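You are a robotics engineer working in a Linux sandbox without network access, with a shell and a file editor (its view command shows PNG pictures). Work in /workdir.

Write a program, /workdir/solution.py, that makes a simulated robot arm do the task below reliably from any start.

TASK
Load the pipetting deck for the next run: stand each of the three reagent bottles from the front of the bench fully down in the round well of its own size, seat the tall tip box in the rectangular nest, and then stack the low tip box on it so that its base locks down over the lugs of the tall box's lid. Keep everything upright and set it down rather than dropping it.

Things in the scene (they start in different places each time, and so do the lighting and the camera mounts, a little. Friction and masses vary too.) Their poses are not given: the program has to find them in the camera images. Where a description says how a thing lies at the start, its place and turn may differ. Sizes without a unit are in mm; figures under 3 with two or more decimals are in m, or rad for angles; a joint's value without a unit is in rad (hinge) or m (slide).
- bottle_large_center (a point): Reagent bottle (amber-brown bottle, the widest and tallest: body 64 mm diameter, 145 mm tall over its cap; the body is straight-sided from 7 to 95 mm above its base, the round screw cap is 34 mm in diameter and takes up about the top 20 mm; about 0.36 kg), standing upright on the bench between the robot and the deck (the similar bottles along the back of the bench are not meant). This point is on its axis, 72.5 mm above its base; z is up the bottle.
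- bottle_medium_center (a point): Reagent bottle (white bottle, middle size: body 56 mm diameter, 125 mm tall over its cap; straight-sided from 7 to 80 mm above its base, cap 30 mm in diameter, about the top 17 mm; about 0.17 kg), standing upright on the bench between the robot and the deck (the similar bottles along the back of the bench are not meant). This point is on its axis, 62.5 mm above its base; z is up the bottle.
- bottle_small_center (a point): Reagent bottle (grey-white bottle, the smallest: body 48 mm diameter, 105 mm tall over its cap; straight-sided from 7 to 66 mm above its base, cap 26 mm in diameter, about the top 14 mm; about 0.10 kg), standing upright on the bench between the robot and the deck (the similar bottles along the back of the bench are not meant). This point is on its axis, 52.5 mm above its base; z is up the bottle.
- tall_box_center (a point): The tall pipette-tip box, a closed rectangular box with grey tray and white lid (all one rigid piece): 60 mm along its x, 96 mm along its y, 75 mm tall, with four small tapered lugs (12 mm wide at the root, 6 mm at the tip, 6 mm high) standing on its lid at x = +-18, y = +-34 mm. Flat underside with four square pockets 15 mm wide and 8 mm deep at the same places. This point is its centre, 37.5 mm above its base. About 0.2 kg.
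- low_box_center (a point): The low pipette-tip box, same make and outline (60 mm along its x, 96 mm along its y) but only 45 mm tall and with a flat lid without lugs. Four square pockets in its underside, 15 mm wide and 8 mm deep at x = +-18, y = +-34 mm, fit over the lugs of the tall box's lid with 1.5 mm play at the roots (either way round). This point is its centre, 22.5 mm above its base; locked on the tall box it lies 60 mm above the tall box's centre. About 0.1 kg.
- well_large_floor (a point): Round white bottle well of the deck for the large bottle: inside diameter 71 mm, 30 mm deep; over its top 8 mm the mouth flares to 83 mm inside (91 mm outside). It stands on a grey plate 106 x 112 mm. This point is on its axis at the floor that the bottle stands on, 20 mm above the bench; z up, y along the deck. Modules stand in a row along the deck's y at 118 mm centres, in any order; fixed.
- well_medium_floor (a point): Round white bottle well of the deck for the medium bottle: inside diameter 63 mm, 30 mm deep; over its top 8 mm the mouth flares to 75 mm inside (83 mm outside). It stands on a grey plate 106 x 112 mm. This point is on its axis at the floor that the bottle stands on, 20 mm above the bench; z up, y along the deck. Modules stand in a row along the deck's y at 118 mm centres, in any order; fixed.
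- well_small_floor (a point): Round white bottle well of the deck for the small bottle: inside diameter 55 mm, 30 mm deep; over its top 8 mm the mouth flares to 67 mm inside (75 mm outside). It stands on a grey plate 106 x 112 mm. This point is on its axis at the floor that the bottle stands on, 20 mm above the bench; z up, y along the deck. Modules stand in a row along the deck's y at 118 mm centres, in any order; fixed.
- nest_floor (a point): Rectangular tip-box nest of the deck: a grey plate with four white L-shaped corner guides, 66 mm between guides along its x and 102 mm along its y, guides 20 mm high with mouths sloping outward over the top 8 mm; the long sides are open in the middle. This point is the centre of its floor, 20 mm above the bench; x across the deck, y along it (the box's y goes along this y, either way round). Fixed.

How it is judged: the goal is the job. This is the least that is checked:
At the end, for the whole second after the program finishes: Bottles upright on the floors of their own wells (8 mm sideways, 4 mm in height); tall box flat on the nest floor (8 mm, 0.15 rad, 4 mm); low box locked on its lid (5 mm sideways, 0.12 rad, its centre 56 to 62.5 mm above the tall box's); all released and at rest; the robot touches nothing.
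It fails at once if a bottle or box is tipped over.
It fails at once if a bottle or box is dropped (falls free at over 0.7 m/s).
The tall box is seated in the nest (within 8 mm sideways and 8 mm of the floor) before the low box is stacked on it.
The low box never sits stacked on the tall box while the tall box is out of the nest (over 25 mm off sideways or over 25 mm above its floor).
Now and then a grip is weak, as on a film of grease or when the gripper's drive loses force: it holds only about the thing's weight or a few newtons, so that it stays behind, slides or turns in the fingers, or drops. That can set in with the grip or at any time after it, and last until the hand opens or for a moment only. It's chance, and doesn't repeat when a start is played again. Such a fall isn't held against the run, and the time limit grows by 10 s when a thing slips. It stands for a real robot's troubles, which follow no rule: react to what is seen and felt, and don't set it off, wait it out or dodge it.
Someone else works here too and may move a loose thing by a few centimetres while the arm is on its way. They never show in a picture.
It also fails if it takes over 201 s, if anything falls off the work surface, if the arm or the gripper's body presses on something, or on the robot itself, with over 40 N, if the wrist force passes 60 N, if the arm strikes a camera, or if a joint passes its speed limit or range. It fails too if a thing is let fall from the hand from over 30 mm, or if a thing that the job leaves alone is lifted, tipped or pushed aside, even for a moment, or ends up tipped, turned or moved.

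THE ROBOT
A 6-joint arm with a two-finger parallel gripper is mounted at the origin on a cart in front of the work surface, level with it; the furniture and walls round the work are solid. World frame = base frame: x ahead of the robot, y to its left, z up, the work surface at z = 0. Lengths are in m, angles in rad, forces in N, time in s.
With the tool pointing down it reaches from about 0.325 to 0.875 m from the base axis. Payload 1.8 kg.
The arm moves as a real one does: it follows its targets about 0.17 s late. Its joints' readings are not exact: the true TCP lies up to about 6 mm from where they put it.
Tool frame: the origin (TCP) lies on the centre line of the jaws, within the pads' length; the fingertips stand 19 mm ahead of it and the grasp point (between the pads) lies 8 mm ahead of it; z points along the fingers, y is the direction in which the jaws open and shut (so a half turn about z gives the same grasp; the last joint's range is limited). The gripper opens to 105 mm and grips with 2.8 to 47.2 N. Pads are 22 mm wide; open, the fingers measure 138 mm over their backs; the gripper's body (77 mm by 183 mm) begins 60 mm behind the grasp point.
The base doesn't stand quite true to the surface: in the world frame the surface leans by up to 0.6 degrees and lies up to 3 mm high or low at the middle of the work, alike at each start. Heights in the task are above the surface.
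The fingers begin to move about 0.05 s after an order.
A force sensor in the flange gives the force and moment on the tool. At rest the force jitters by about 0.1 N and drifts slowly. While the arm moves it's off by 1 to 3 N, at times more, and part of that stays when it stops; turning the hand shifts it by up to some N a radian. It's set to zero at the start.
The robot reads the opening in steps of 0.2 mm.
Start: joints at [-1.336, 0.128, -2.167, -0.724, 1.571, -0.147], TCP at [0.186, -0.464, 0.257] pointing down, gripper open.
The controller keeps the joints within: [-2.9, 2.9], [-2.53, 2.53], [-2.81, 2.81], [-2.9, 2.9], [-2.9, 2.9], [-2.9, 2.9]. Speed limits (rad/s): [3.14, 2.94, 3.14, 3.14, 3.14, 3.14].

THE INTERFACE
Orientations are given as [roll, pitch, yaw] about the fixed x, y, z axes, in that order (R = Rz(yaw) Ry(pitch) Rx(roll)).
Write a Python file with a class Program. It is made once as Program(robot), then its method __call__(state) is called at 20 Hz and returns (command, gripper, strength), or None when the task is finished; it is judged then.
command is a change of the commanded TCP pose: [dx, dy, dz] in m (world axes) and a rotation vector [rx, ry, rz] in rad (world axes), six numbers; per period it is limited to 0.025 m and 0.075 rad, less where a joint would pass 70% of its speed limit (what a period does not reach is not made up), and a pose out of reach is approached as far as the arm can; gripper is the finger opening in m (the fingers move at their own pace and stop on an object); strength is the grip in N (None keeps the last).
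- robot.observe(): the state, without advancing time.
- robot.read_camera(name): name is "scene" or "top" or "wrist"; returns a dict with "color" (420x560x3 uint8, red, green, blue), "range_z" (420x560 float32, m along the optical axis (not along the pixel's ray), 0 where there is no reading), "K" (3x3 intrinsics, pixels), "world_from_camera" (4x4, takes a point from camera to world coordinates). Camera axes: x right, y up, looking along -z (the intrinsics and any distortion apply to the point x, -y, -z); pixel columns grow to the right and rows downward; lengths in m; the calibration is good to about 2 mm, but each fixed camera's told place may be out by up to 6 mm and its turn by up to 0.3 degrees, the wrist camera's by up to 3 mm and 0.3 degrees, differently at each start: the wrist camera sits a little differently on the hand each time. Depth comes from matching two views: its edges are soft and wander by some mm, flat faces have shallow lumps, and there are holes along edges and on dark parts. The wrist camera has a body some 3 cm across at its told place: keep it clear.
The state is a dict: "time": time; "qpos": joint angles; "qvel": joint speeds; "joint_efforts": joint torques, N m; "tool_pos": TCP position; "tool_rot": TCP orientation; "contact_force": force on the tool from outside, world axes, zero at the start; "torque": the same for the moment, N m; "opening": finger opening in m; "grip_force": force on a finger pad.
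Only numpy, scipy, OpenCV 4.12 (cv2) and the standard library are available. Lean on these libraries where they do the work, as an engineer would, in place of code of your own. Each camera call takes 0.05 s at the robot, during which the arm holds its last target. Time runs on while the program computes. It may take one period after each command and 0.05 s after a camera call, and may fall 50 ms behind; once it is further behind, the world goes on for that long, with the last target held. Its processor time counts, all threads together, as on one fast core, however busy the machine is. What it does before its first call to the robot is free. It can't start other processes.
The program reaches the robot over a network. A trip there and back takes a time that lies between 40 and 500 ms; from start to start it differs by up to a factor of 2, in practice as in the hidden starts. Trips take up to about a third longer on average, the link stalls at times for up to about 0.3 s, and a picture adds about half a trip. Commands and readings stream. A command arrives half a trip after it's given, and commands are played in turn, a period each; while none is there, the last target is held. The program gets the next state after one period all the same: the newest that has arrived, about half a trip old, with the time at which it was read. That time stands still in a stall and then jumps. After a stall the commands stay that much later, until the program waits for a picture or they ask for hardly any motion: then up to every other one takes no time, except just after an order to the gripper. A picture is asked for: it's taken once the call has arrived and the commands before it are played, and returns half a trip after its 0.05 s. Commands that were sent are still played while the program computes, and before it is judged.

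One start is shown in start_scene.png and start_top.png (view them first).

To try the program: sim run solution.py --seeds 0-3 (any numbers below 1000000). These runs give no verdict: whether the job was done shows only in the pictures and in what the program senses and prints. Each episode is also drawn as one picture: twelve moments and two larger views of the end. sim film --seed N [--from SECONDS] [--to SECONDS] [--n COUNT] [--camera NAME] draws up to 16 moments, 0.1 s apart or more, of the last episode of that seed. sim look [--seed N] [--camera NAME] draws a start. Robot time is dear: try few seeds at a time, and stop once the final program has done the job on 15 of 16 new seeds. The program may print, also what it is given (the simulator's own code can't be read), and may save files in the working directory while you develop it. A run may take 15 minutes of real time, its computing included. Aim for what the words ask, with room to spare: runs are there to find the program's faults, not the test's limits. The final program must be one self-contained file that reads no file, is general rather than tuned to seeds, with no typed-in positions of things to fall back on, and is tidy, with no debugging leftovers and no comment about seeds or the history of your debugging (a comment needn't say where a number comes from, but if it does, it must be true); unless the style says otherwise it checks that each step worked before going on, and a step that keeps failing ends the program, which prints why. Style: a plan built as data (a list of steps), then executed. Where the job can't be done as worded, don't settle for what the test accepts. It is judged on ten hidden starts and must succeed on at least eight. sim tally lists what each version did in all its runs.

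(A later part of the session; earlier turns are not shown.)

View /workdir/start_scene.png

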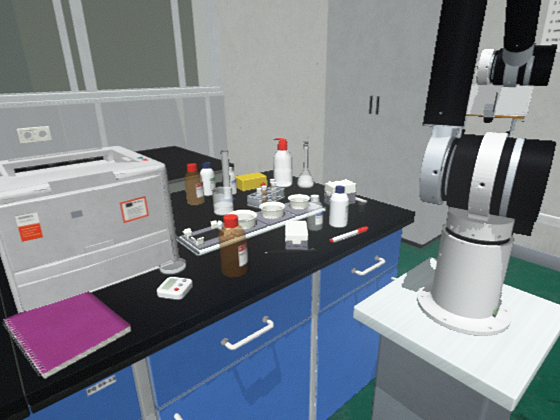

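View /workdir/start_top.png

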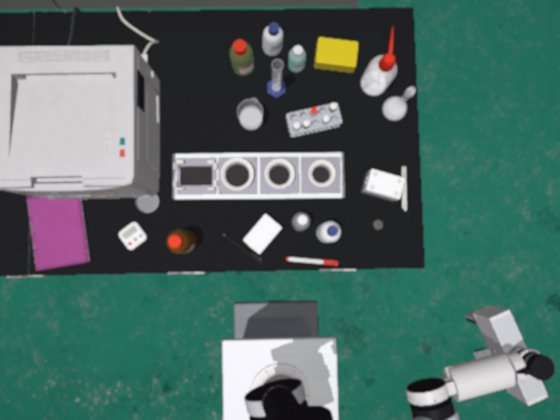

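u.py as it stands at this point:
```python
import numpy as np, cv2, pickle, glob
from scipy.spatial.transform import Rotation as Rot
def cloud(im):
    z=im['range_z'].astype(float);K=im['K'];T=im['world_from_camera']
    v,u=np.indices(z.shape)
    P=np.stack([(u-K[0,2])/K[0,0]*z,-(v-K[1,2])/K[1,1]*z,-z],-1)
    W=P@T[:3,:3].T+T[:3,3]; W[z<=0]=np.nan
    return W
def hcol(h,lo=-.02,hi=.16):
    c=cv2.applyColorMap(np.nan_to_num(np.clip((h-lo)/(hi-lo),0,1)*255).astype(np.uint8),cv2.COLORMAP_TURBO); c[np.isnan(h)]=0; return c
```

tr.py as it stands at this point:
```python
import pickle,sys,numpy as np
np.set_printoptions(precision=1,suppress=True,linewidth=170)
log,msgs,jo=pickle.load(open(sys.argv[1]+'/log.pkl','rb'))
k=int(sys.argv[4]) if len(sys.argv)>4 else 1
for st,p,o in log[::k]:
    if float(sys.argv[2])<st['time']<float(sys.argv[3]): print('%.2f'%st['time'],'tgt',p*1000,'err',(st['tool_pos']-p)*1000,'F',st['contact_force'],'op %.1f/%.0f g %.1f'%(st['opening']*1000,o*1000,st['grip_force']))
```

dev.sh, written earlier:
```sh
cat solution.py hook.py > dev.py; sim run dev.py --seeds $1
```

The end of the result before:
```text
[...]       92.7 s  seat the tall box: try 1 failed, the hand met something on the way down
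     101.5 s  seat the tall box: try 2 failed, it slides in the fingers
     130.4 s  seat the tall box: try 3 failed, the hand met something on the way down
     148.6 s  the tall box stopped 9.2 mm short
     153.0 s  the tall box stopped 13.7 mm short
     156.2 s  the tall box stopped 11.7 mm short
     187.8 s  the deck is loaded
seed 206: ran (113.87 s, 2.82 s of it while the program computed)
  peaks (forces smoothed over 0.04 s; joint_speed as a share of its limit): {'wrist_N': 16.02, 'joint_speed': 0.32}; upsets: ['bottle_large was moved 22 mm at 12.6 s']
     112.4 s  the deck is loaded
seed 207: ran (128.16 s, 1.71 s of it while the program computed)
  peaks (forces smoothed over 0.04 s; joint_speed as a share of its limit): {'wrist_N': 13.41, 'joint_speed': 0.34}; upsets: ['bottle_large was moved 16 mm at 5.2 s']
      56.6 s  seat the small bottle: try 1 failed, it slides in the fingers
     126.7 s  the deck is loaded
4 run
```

```bash
cd /workdir; sim film --seed 205 --from 80 --to 160 --n 16 --camera wrist; cp $(ls -t pics/part_* | head -1) m.png
```

View /workdir/m.png

```text
picture: /workdir/pics/part_6_205.png
```

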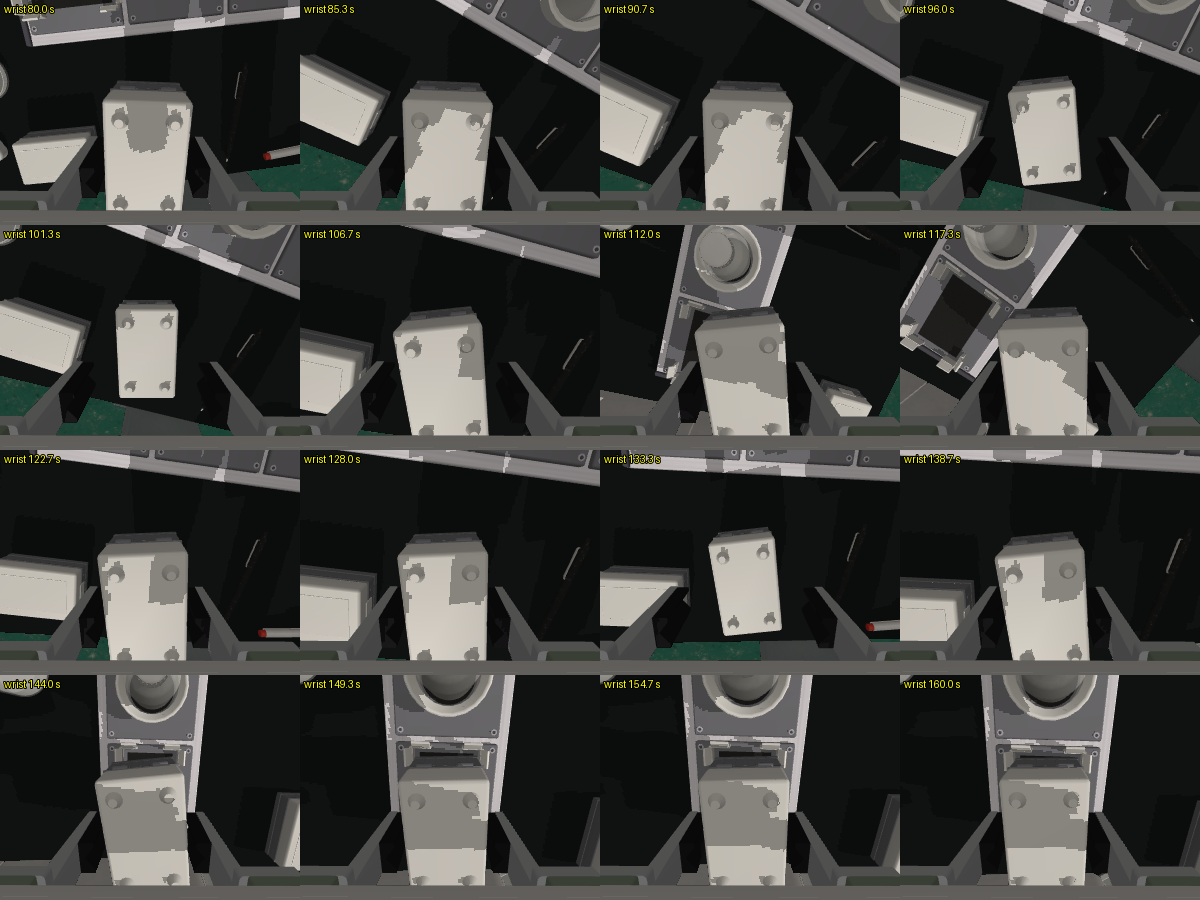

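```bash
cd /workdir; rm -rf d/r_*; sh dev.sh 205 | grep -vE "bottle|confirm"; cat > t7.py <<'E'
import pickle,glob,numpy as np,solution as S,cv2
from u import hcol
np.set_printoptions(precision=1,suppress=True,linewidth=170)
d=glob.glob('d/r_*')[0]; T=[]
for f in sorted(glob.glob(d+'/0*'))[6:]:
    n,im,st=pickle.load(open(f,'rb'))
    if n!='wrist': continue
    tool=S.tool_pose(st); v=S.View(im); v.remove_hand(tool,st['opening'])
    for p,l,w in v.faces_near(tool.p,.04):
        if l>.06:
            print(f[-13:],'tool yaw %.3f q6 %.2f'%(tool.yaw,st['qpos'][5]),'rel yaw %.3f'%S.wrap(p.yaw-tool.yaw,np.pi),'%.1f x %.1f'%(l*1000,w*1000),tool.to_local(p.p)*1000,'open %.1f'%(st['opening']*1000))
            if len(T)<6:
                h=np.where(v.valid,(v.points-p.p)@p.axis,np.nan); T.append(np.vstack([im['color'][...,::-1],hcol(h,-.012,.008)])[:,130:430])
cv2.imwrite('m.png',np.hstack(T))
E
python3 t7.py
```

View /workdir/m.png

```text
seed 205: ran (184.55 s, 3.09 s of it while the program computed)
  printed:
       0.0 s  read the layout: done
       8.6 s  measure the deck: done
          17.7 hand top [-1.  -0.1 -0.4] pitch 0.011 F [-0.3 -0.4 -3.7] open 32.4 grip 30.0 off [  76.3 -176.9  -12.8]
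          20.5 hand top [-0.9 -0.  -0.4] pitch 0.012 F [-0.5 -0.5 -2.9] open 32.4 grip 30.0 off [-0.1 -0.4 57. ]
          24.4 hand top [-0.7 -0.  -0.6] pitch 0.012 F [-3.3  0.2  8.6] open 32.2 grip 30.0 off [ 0.8  2.  -0.4]
          33.5 hand top [-1.2 -0.   3.8] pitch 0.010 F [-0.2 -0.5 -1.3] open 27.7 grip 24.4 off [  36.3 -150.   -14.4]
          35.9 hand top [-0.8  0.1  3.4] pitch 0.011 F [-0.3 -0.4 -0.5] open 27.5 grip 30.0 off [ 0.4 -0.3 54.5]
          39.7 hand top [-0.7 -0.2  3.5] pitch 0.013 F [-2.5 -0.5  9.5] open 27.5 grip 30.1 off [1.2 2.1 0.5]
          49.5 hand top [-1.2 -0.   2.5] pitch 0.011 F [ 1.2 -0.8 -1.6] open 27.7 grip 30.0 off [ 4.9 -4.8  6.4]
          51.1 hand top [-1.1  0.2  1.8] pitch 0.012 F [-0.2 -0.7 -1.2] open 27.7 grip 29.8 off [ 0.1 -0.5 54.3]
          54.9 hand top [-1.3  0.1  2.1] pitch 0.013 F [-3.  -0.1 10.1] open 27.7 grip 29.8 off [ 0.9  1.9 -0.2]
          65.0 hand top [-0.9 -0.   5.2] pitch 0.010 F [-0.1 -0.5 -0.7] open 23.7 grip 30.0 off [ 451.2 -161.8  -11.6]
          70.5 hand top [-1.4  0.   5.2] pitch 0.011 F [-0.7 -0.3 -0.7] open 23.7 grip 30.0 off [-0.9 -0.5 50.5]
          74.4 hand top [-1.  -0.1  5.2] pitch 0.011 F [-3.7  0.  12.1] open 23.7 grip 30.0 off [ 1.   2.3 -0.3]
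          grasp tall box clear 12.2 off [-0.8 -0.9 68.3]
          85.9 hand top [ 0.9 -0.1 -6.5] pitch 0.003 F [-0.8  1.9 -2.5] open 59.9 grip 30.0 off [  65.7 -171.7  -11.7]
          90.3 hand top [ 0.8 -0.1 -6.4] pitch 0.003 F [-0.6 -0.3 -1.9] open 59.9 grip 30.0 off [ 0.  -0.3 61.9]
     108.1 s  seat the tall box: try 1 failed, the hand met something on the way down
          grasp tall box clear 15.3 off [-1.  -0.7 68.3]
          117.2 hand top [ 1.1  0.1 -6.8] pitch 0.002 F [-0.8  2.2 -2.3] open 60.5 grip 29.5 off [  66.2 -171.   -11.5]
          121.5 hand top [ 1.2  0.  -6.8] pitch 0.002 F [ 0.1 -0.3 -2.2] open 60.5 grip 29.5 off [ 0.1 -0.3 62.2]
     139.4 s  seat the tall box: try 2 failed, the hand met something on the way down
          grasp tall box clear 11.1 off [-0.6 -0.9 68.4]
          148.2 hand top [ 0.3  0.3 -6.6] pitch 0.003 F [-0.2  1.7 -2.3] open 61.5 grip 28.9 off [  67.1 -170.1  -11.9]
          152.3 hand top [ 0.3  0.4 -6.6] pitch 0.002 F [-0.8 -0.8 -1.5] open 61.5 grip 28.9 off [ 0.1 -0.7 62.2]
          156.4 hand top [ 0.5  0.4 -6.6] pitch 0.006 F [-3.7 -2.  12. ] open 61.5 grip 29.0 off [-0.1  1.1  0.3]
          seat tall box [-0.7  0.2 -0.1] yaw 0.019 tilt 0.002 True
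     158.1 s  seat the tall box: done
          grasp low box clear 40.2 off [-0.1  0.2 40.3]
          166.9 hand top [-0.2  0.3 -4.8] pitch 0.010 F [-1.  -0.3 -0.3] open 61.1 grip 29.2 off [ -57.2 -208.4  -86.4]
          170.0 hand top [-0.3  0.3 -4.7] pitch 0.010 F [-0.7 -0.6 -0.2] open 61.1 grip 29.2 off [ 0.2 -0.4 36.1]
          173.1 hand top [-0.3  0.3 -4.7] pitch 0.008 F [-3.2 -1.5 11.5] open 61.1 grip 29.2 off [0.9 1.7 0.3]
          seat low box [0.3 1.  0.2] yaw -0.008 tilt 0.002 True
     174.9 s  stack the low box: done
          seat low box [0.4 1.1 0.2] yaw -0.011 tilt 0.001 True
     183.1 s  move clear: done
     183.1 s  the deck is loaded
    /workdir/d/r_6260_460
seed 205 drawn, picture: /workdir/pics/film_81_205.png
1 run
038_079.8.pkl tool yaw 0.483 q6 -0.30 rel yaw 0.045 93.5 x 57.8 [  4.8  -4.1 139. ] open 104.9
040_081.7.pkl tool yaw 0.527 q6 -0.33 rel yaw -0.000 94.1 x 57.6 [ 0.9 -2.1 40.1] open 92.1
041_084.4.pkl tool yaw 0.527 q6 -0.33 rel yaw -0.004 85.3 x 57.8 [ 6.2 -2.4 -6.6] open 92.1
042_085.9.pkl tool yaw 0.527 q6 -0.33 rel yaw 0.006 85.6 x 59.2 [ 6.1 -0.7 -6.5] open 59.9
043_090.3.pkl tool yaw -1.460 q6 1.69 rel yaw 0.005 86.1 x 59.3 [ 5.8 -0.7 -6.4] open 59.9
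044_109.5.pkl tool yaw 0.579 q6 -0.38 rel yaw -0.030 92.9 x 57.4 [  0.9  -1.2 139.5] open 104.9
046_111.5.pkl tool yaw 0.604 q6 -0.41 rel yaw -0.054 94.1 x 57.7 [ 0.4 -1.3 41.1] open 92.1
047_115.6.pkl tool yaw 0.602 q6 -0.41 rel yaw -0.047 86.2 x 58.1 [ 5.9 -2.  -6.7] open 92.1
048_117.2.pkl tool yaw 0.603 q6 -0.41 rel yaw -0.047 86.2 x 58.9 [ 5.9 -0.5 -6.8] open 60.5
049_121.5.pkl tool yaw -1.408 q6 1.63 rel yaw -0.054 86.1 x 59.5 [ 6.  -0.4 -6.8] open 60.5
050_140.8.pkl tool yaw 0.489 q6 -0.29 rel yaw -0.084 94.0 x 57.4 [  2.2  -1.5 138.9] open 104.9
052_143.5.pkl tool yaw 0.292 q6 -0.10 rel yaw 0.118 94.2 x 58.1 [ 0.4 -1.4 40.5] open 92.1
053_146.6.pkl tool yaw 0.296 q6 -0.10 rel yaw 0.113 89.1 x 57.8 [ 3.9 -2.9 -6.6] open 92.1
054_148.2.pkl tool yaw 0.296 q6 -0.10 rel yaw 0.101 88.1 x 59.0 [ 4.3 -0.9 -6.6] open 61.5
055_152.3.pkl tool yaw -1.725 q6 1.95 rel yaw 0.101 88.6 x 59.0 [ 4.1 -0.8 -6.6] open 61.5
056_156.4.pkl tool yaw -1.724 q6 1.95 rel yaw 0.100 88.1 x 58.8 [ 4.5 -0.9 -6.6] open 61.5
057_158.1.pkl tool yaw -1.725 q6 1.95 rel yaw 0.114 95.0 x 58.1 [-0.1 -2.1 51.3] open 84.0
058_160.6.pkl tool yaw -1.716 q6 2.16 rel yaw 0.084 94.2 x 57.5 [  3.1   3.1 167.9] open 104.9
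059_162.8.pkl tool yaw -1.728 q6 2.18 rel yaw 0.103 93.9 x 57.8 [ 1.5 -1.5 40.8] open 92.1
060_165.4.pkl tool yaw -1.720 q6 2.17 rel yaw 0.087 88.5 x 57.7 [ 3.6 -2.1 -4.6] open 92.1
061_166.9.pkl tool yaw -1.720 q6 2.17 rel yaw 0.084 88.4 x 59.6 [ 3.6 -0.8 -4.7] open 61.1
062_170.0.pkl tool yaw -1.706 q6 1.93 rel yaw 0.085 88.4 x 58.6 [ 3.7 -0.8 -4.6] open 61.1
063_173.1.pkl tool yaw -1.707 q6 1.93 rel yaw 0.084 87.7 x 58.8 [ 3.9 -0.6 -4.6] open 61.1
064_174.9.pkl tool yaw -1.707 q6 1.93 rel yaw 0.088 94.0 x 57.5 [-0.5 -2.4 50.8] open 84.0
068_182.2.pkl tool yaw -1.714 q6 1.94 rel yaw 0.093 94.0 x 57.6 [-0.  -1.7 74.7] open 104.9
```

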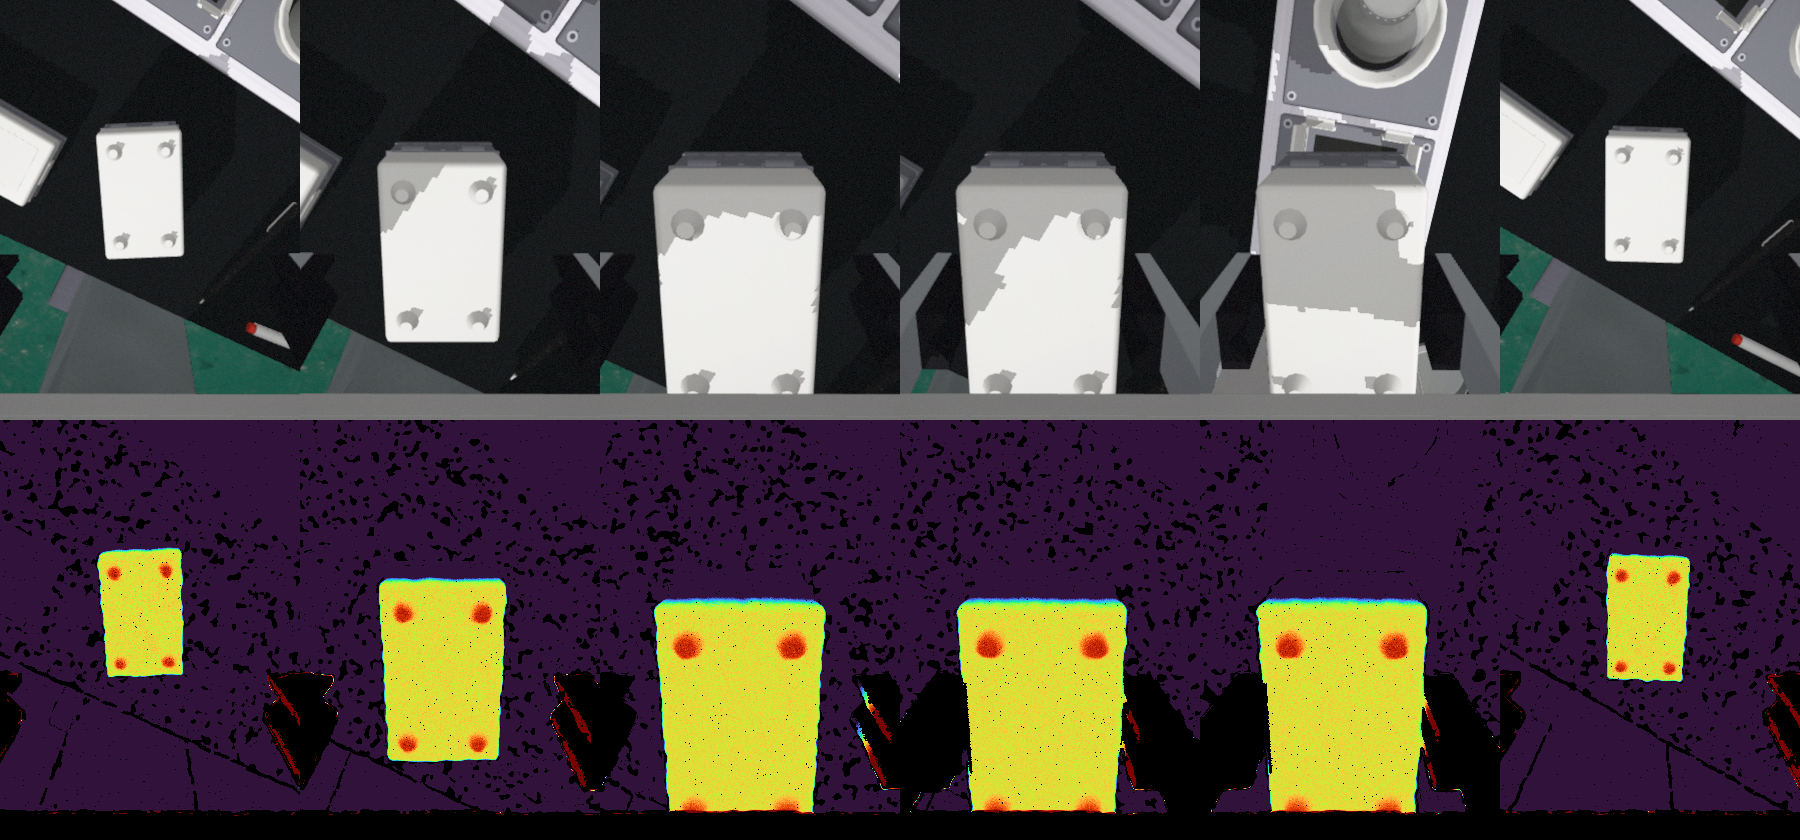

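```bash
cd /workdir; cat > t8.py <<'E'
import pickle,glob,numpy as np,solution as S,cv2
from u import hcol
np.set_printoptions(precision=1,suppress=True,linewidth=170)
d=glob.glob('d/r_*')[0]; T=[]
for t,m in pickle.load(open(d+'/log.pkl','rb'))[1]:
    if 'bottle' in m: print('%.1f'%t,m)
for f in sorted(glob.glob(d+'/0*'))[6:]:
    n,im,st=pickle.load(open(f,'rb'))
    if n!='wrist' or not 39<st['time']<57: continue
    tool=S.tool_pose(st); v=S.View(im); v.remove_hand(tool,st['opening'])
    for p,l,w in v.faces_near(tool.p,.03):
        if p.p[2]>.1:
            print(f[-13:],p.p*1000,p.axis*100,'%.1f x %.1f'%(l*1000,w*1000),tool.axis*100)
            if len(T)<6: T.append(np.vstack([im['color'][...,::-1],hcol(np.where(v.valid,v.points[...,2]-p.p[2],np.nan),-.012,.008)])[:,130:430])
cv2.imwrite('m.png',np.hstack(T))
E
python3 t8.py; python3 tr.py d/r_* 39.3 42 2
```

View /workdir/m.png

```text
26.0 seat the large bottle: done
41.3 seat the medium bottle: try 1 failed, it is not seated: [ 5.  -3.6 -0.3] mm off, tilted 0.00 rad
56.5 seat the medium bottle: done
75.9 seat the small bottle: done
177.6 confirm the medium bottle: done
179.1 confirm the large bottle: done
180.7 confirm the small bottle: done
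020_039.7.pkl [ 611.2 -135.8  145.3] [  2.2  -1.3 100. ] 28.0 x 24.8 [   0.4   -0.4 -100. ]
021_041.3.pkl [ 608.3 -139.4  144.5] [-0.6 -3.5 99.9] 27.3 x 26.9 [  -0.1   -0.2 -100. ]
022_042.8.pkl [ 608.2 -140.2  144.5] [ -1.   -2.9 100. ] 26.8 x 26.0 [  -0.    -0.2 -100. ]
024_044.1.pkl [ 608.  -140.   144.5] [-1.1 -3.7 99.9] 27.6 x 25.9 [  -0.1   -0.2 -100. ]
025_047.9.pkl [ 608.3 -139.9  144.5] [-0.9 -3.8 99.9] 28.5 x 26.7 [  -0.1   -0.2 -100. ]
026_049.5.pkl [ 605.  -139.2  151.1] [-0.9 -3.9 99.9] 27.9 x 25.5 [  -0.4   -0.1 -100. ]
027_051.1.pkl [ 609.9 -135.3  199.1] [-0.8 -3.6 99.9] 27.9 x 25.2 [  -0.    -0.2 -100. ]
028_054.9.pkl [ 611.1 -135.6  144.5] [-0.4 -4.1 99.9] 27.4 x 25.7 [   0.4   -0.4 -100. ]
029_056.5.pkl [ 612.2 -135.8  144.5] [-1.2 -4.1 99.9] 26.7 x 26.7 [  -0.1   -0.2 -100. ]
39.41 tgt [ 609.6 -135.6  149.3] err [ 0.5 -0.7 -0.5] F [-0.9 -1.   3.2] op 27.5/0 g 30.0
39.73 tgt [ 609.6 -135.6  149.3] err [ 1.3 -1.  -0.6] F [-2.7 -0.5  9.2] op 27.5/54 g 30.1
39.83 tgt [ 609.6 -135.6  149.3] err [ 1.3 -1.  -0.7] F [-2.6 -0.7  9.2] op 27.5/54 g 30.1
39.93 tgt [ 609.6 -135.6  149.3] err [ 0.9 -0.8 -1.1] F [-0.3 -0.4  0.9] op 38.0/54 g 0.0
40.03 tgt [ 609.6 -135.6  149.3] err [ 0.2 -0.6 -1.9] F [-0.  -0.8  0.2] op 51.5/54 g 0.0
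40.13 tgt [ 609.6 -135.6  150.3] err [-0.2 -0.4 -3.4] F [-0.2 -0.5  0.3] op 53.7/54 g 0.0
40.23 tgt [ 609.6 -135.6  157.4] err [-0.3 -0.4 -9.9] F [-0.2 -0.5  0.2] op 53.9/54 g 0.0
40.33 tgt [ 609.6 -135.6  169.5] err [ -0.2  -0.5 -20.6] F [-0.2 -0.8  0.1] op 54.1/54 g 0.0
40.43 tgt [ 609.6 -135.6  182.6] err [ -0.8  -0.3 -32.4] F [-0.5 -0.7 -0.4] op 54.1/54 g 0.0
40.53 tgt [ 609.6 -135.6  192.6] err [ -2.7   0.4 -38.7] F [-0.1 -0.5 -0.6] op 54.1/54 g 0.0
40.62 tgt [ 609.6 -135.6  196.3] err [ -3.3   0.6 -33.4] F [-0.3 -1.3 -0.7] op 54.1/54 g 0.0
40.73 tgt [ 609.6 -135.6  196.3] err [ -2.    0.2 -18. ] F [-0.2 -0.9  0.3] op 54.1/54 g 0.0
40.83 tgt [ 609.6 -135.6  196.3] err [-1.3 -0.  -6.3] F [-0.8 -0.8  0.3] op 54.1/54 g 0.0
40.93 tgt [ 609.6 -135.6  196.3] err [-0.4 -0.4 -0. ] F [-0.6 -1.1  0.1] op 54.1/54 g 0.0
41.03 tgt [ 609.6 -135.6  196.3] err [-0.4 -0.3  0.5] F [-0.3 -0.7 -0.1] op 54.1/54 g 0.0
41.36 tgt [ 609.6 -135.6  199.8] err [-0.  -0.5 -2.6] F [-0.2 -0.5  0.3] op 54.1/54 g 0.0
41.46 tgt [ 609.6 -135.6  207.7] err [  0.   -0.5 -10.4] F [-0.3 -0.8  0. ] op 54.1/54 g 0.0
41.57 tgt [ 609.6 -135.6  214.1] err [  0.   -0.5 -16.7] F [-0.4 -0.4  0.3] op 54.1/54 g 0.0
41.67 tgt [ 609.2 -136.1  215. ] err [ -0.1   0.2 -16.5] F [-0.4 -0.4 -0.6] op 54.1/105 g 0.0
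41.77 tgt [ 607.1 -138.7  215. ] err [ 2.2  2.8 -9.9] F [-0.3 -0.7 -0.6] op 54.1/105 g 0.0
41.87 tgt [ 606.7 -139.3  215. ] err [ 3.4  3.  -1.8] F [-0.1 -0.5  0.9] op 56.1/105 g 0.0
41.96 tgt [ 606.7 -139.3  215. ] err [3.2 3.1 1.7] F [-0.8 -0.7 -0.1] op 70.1/105 g 0.0
```

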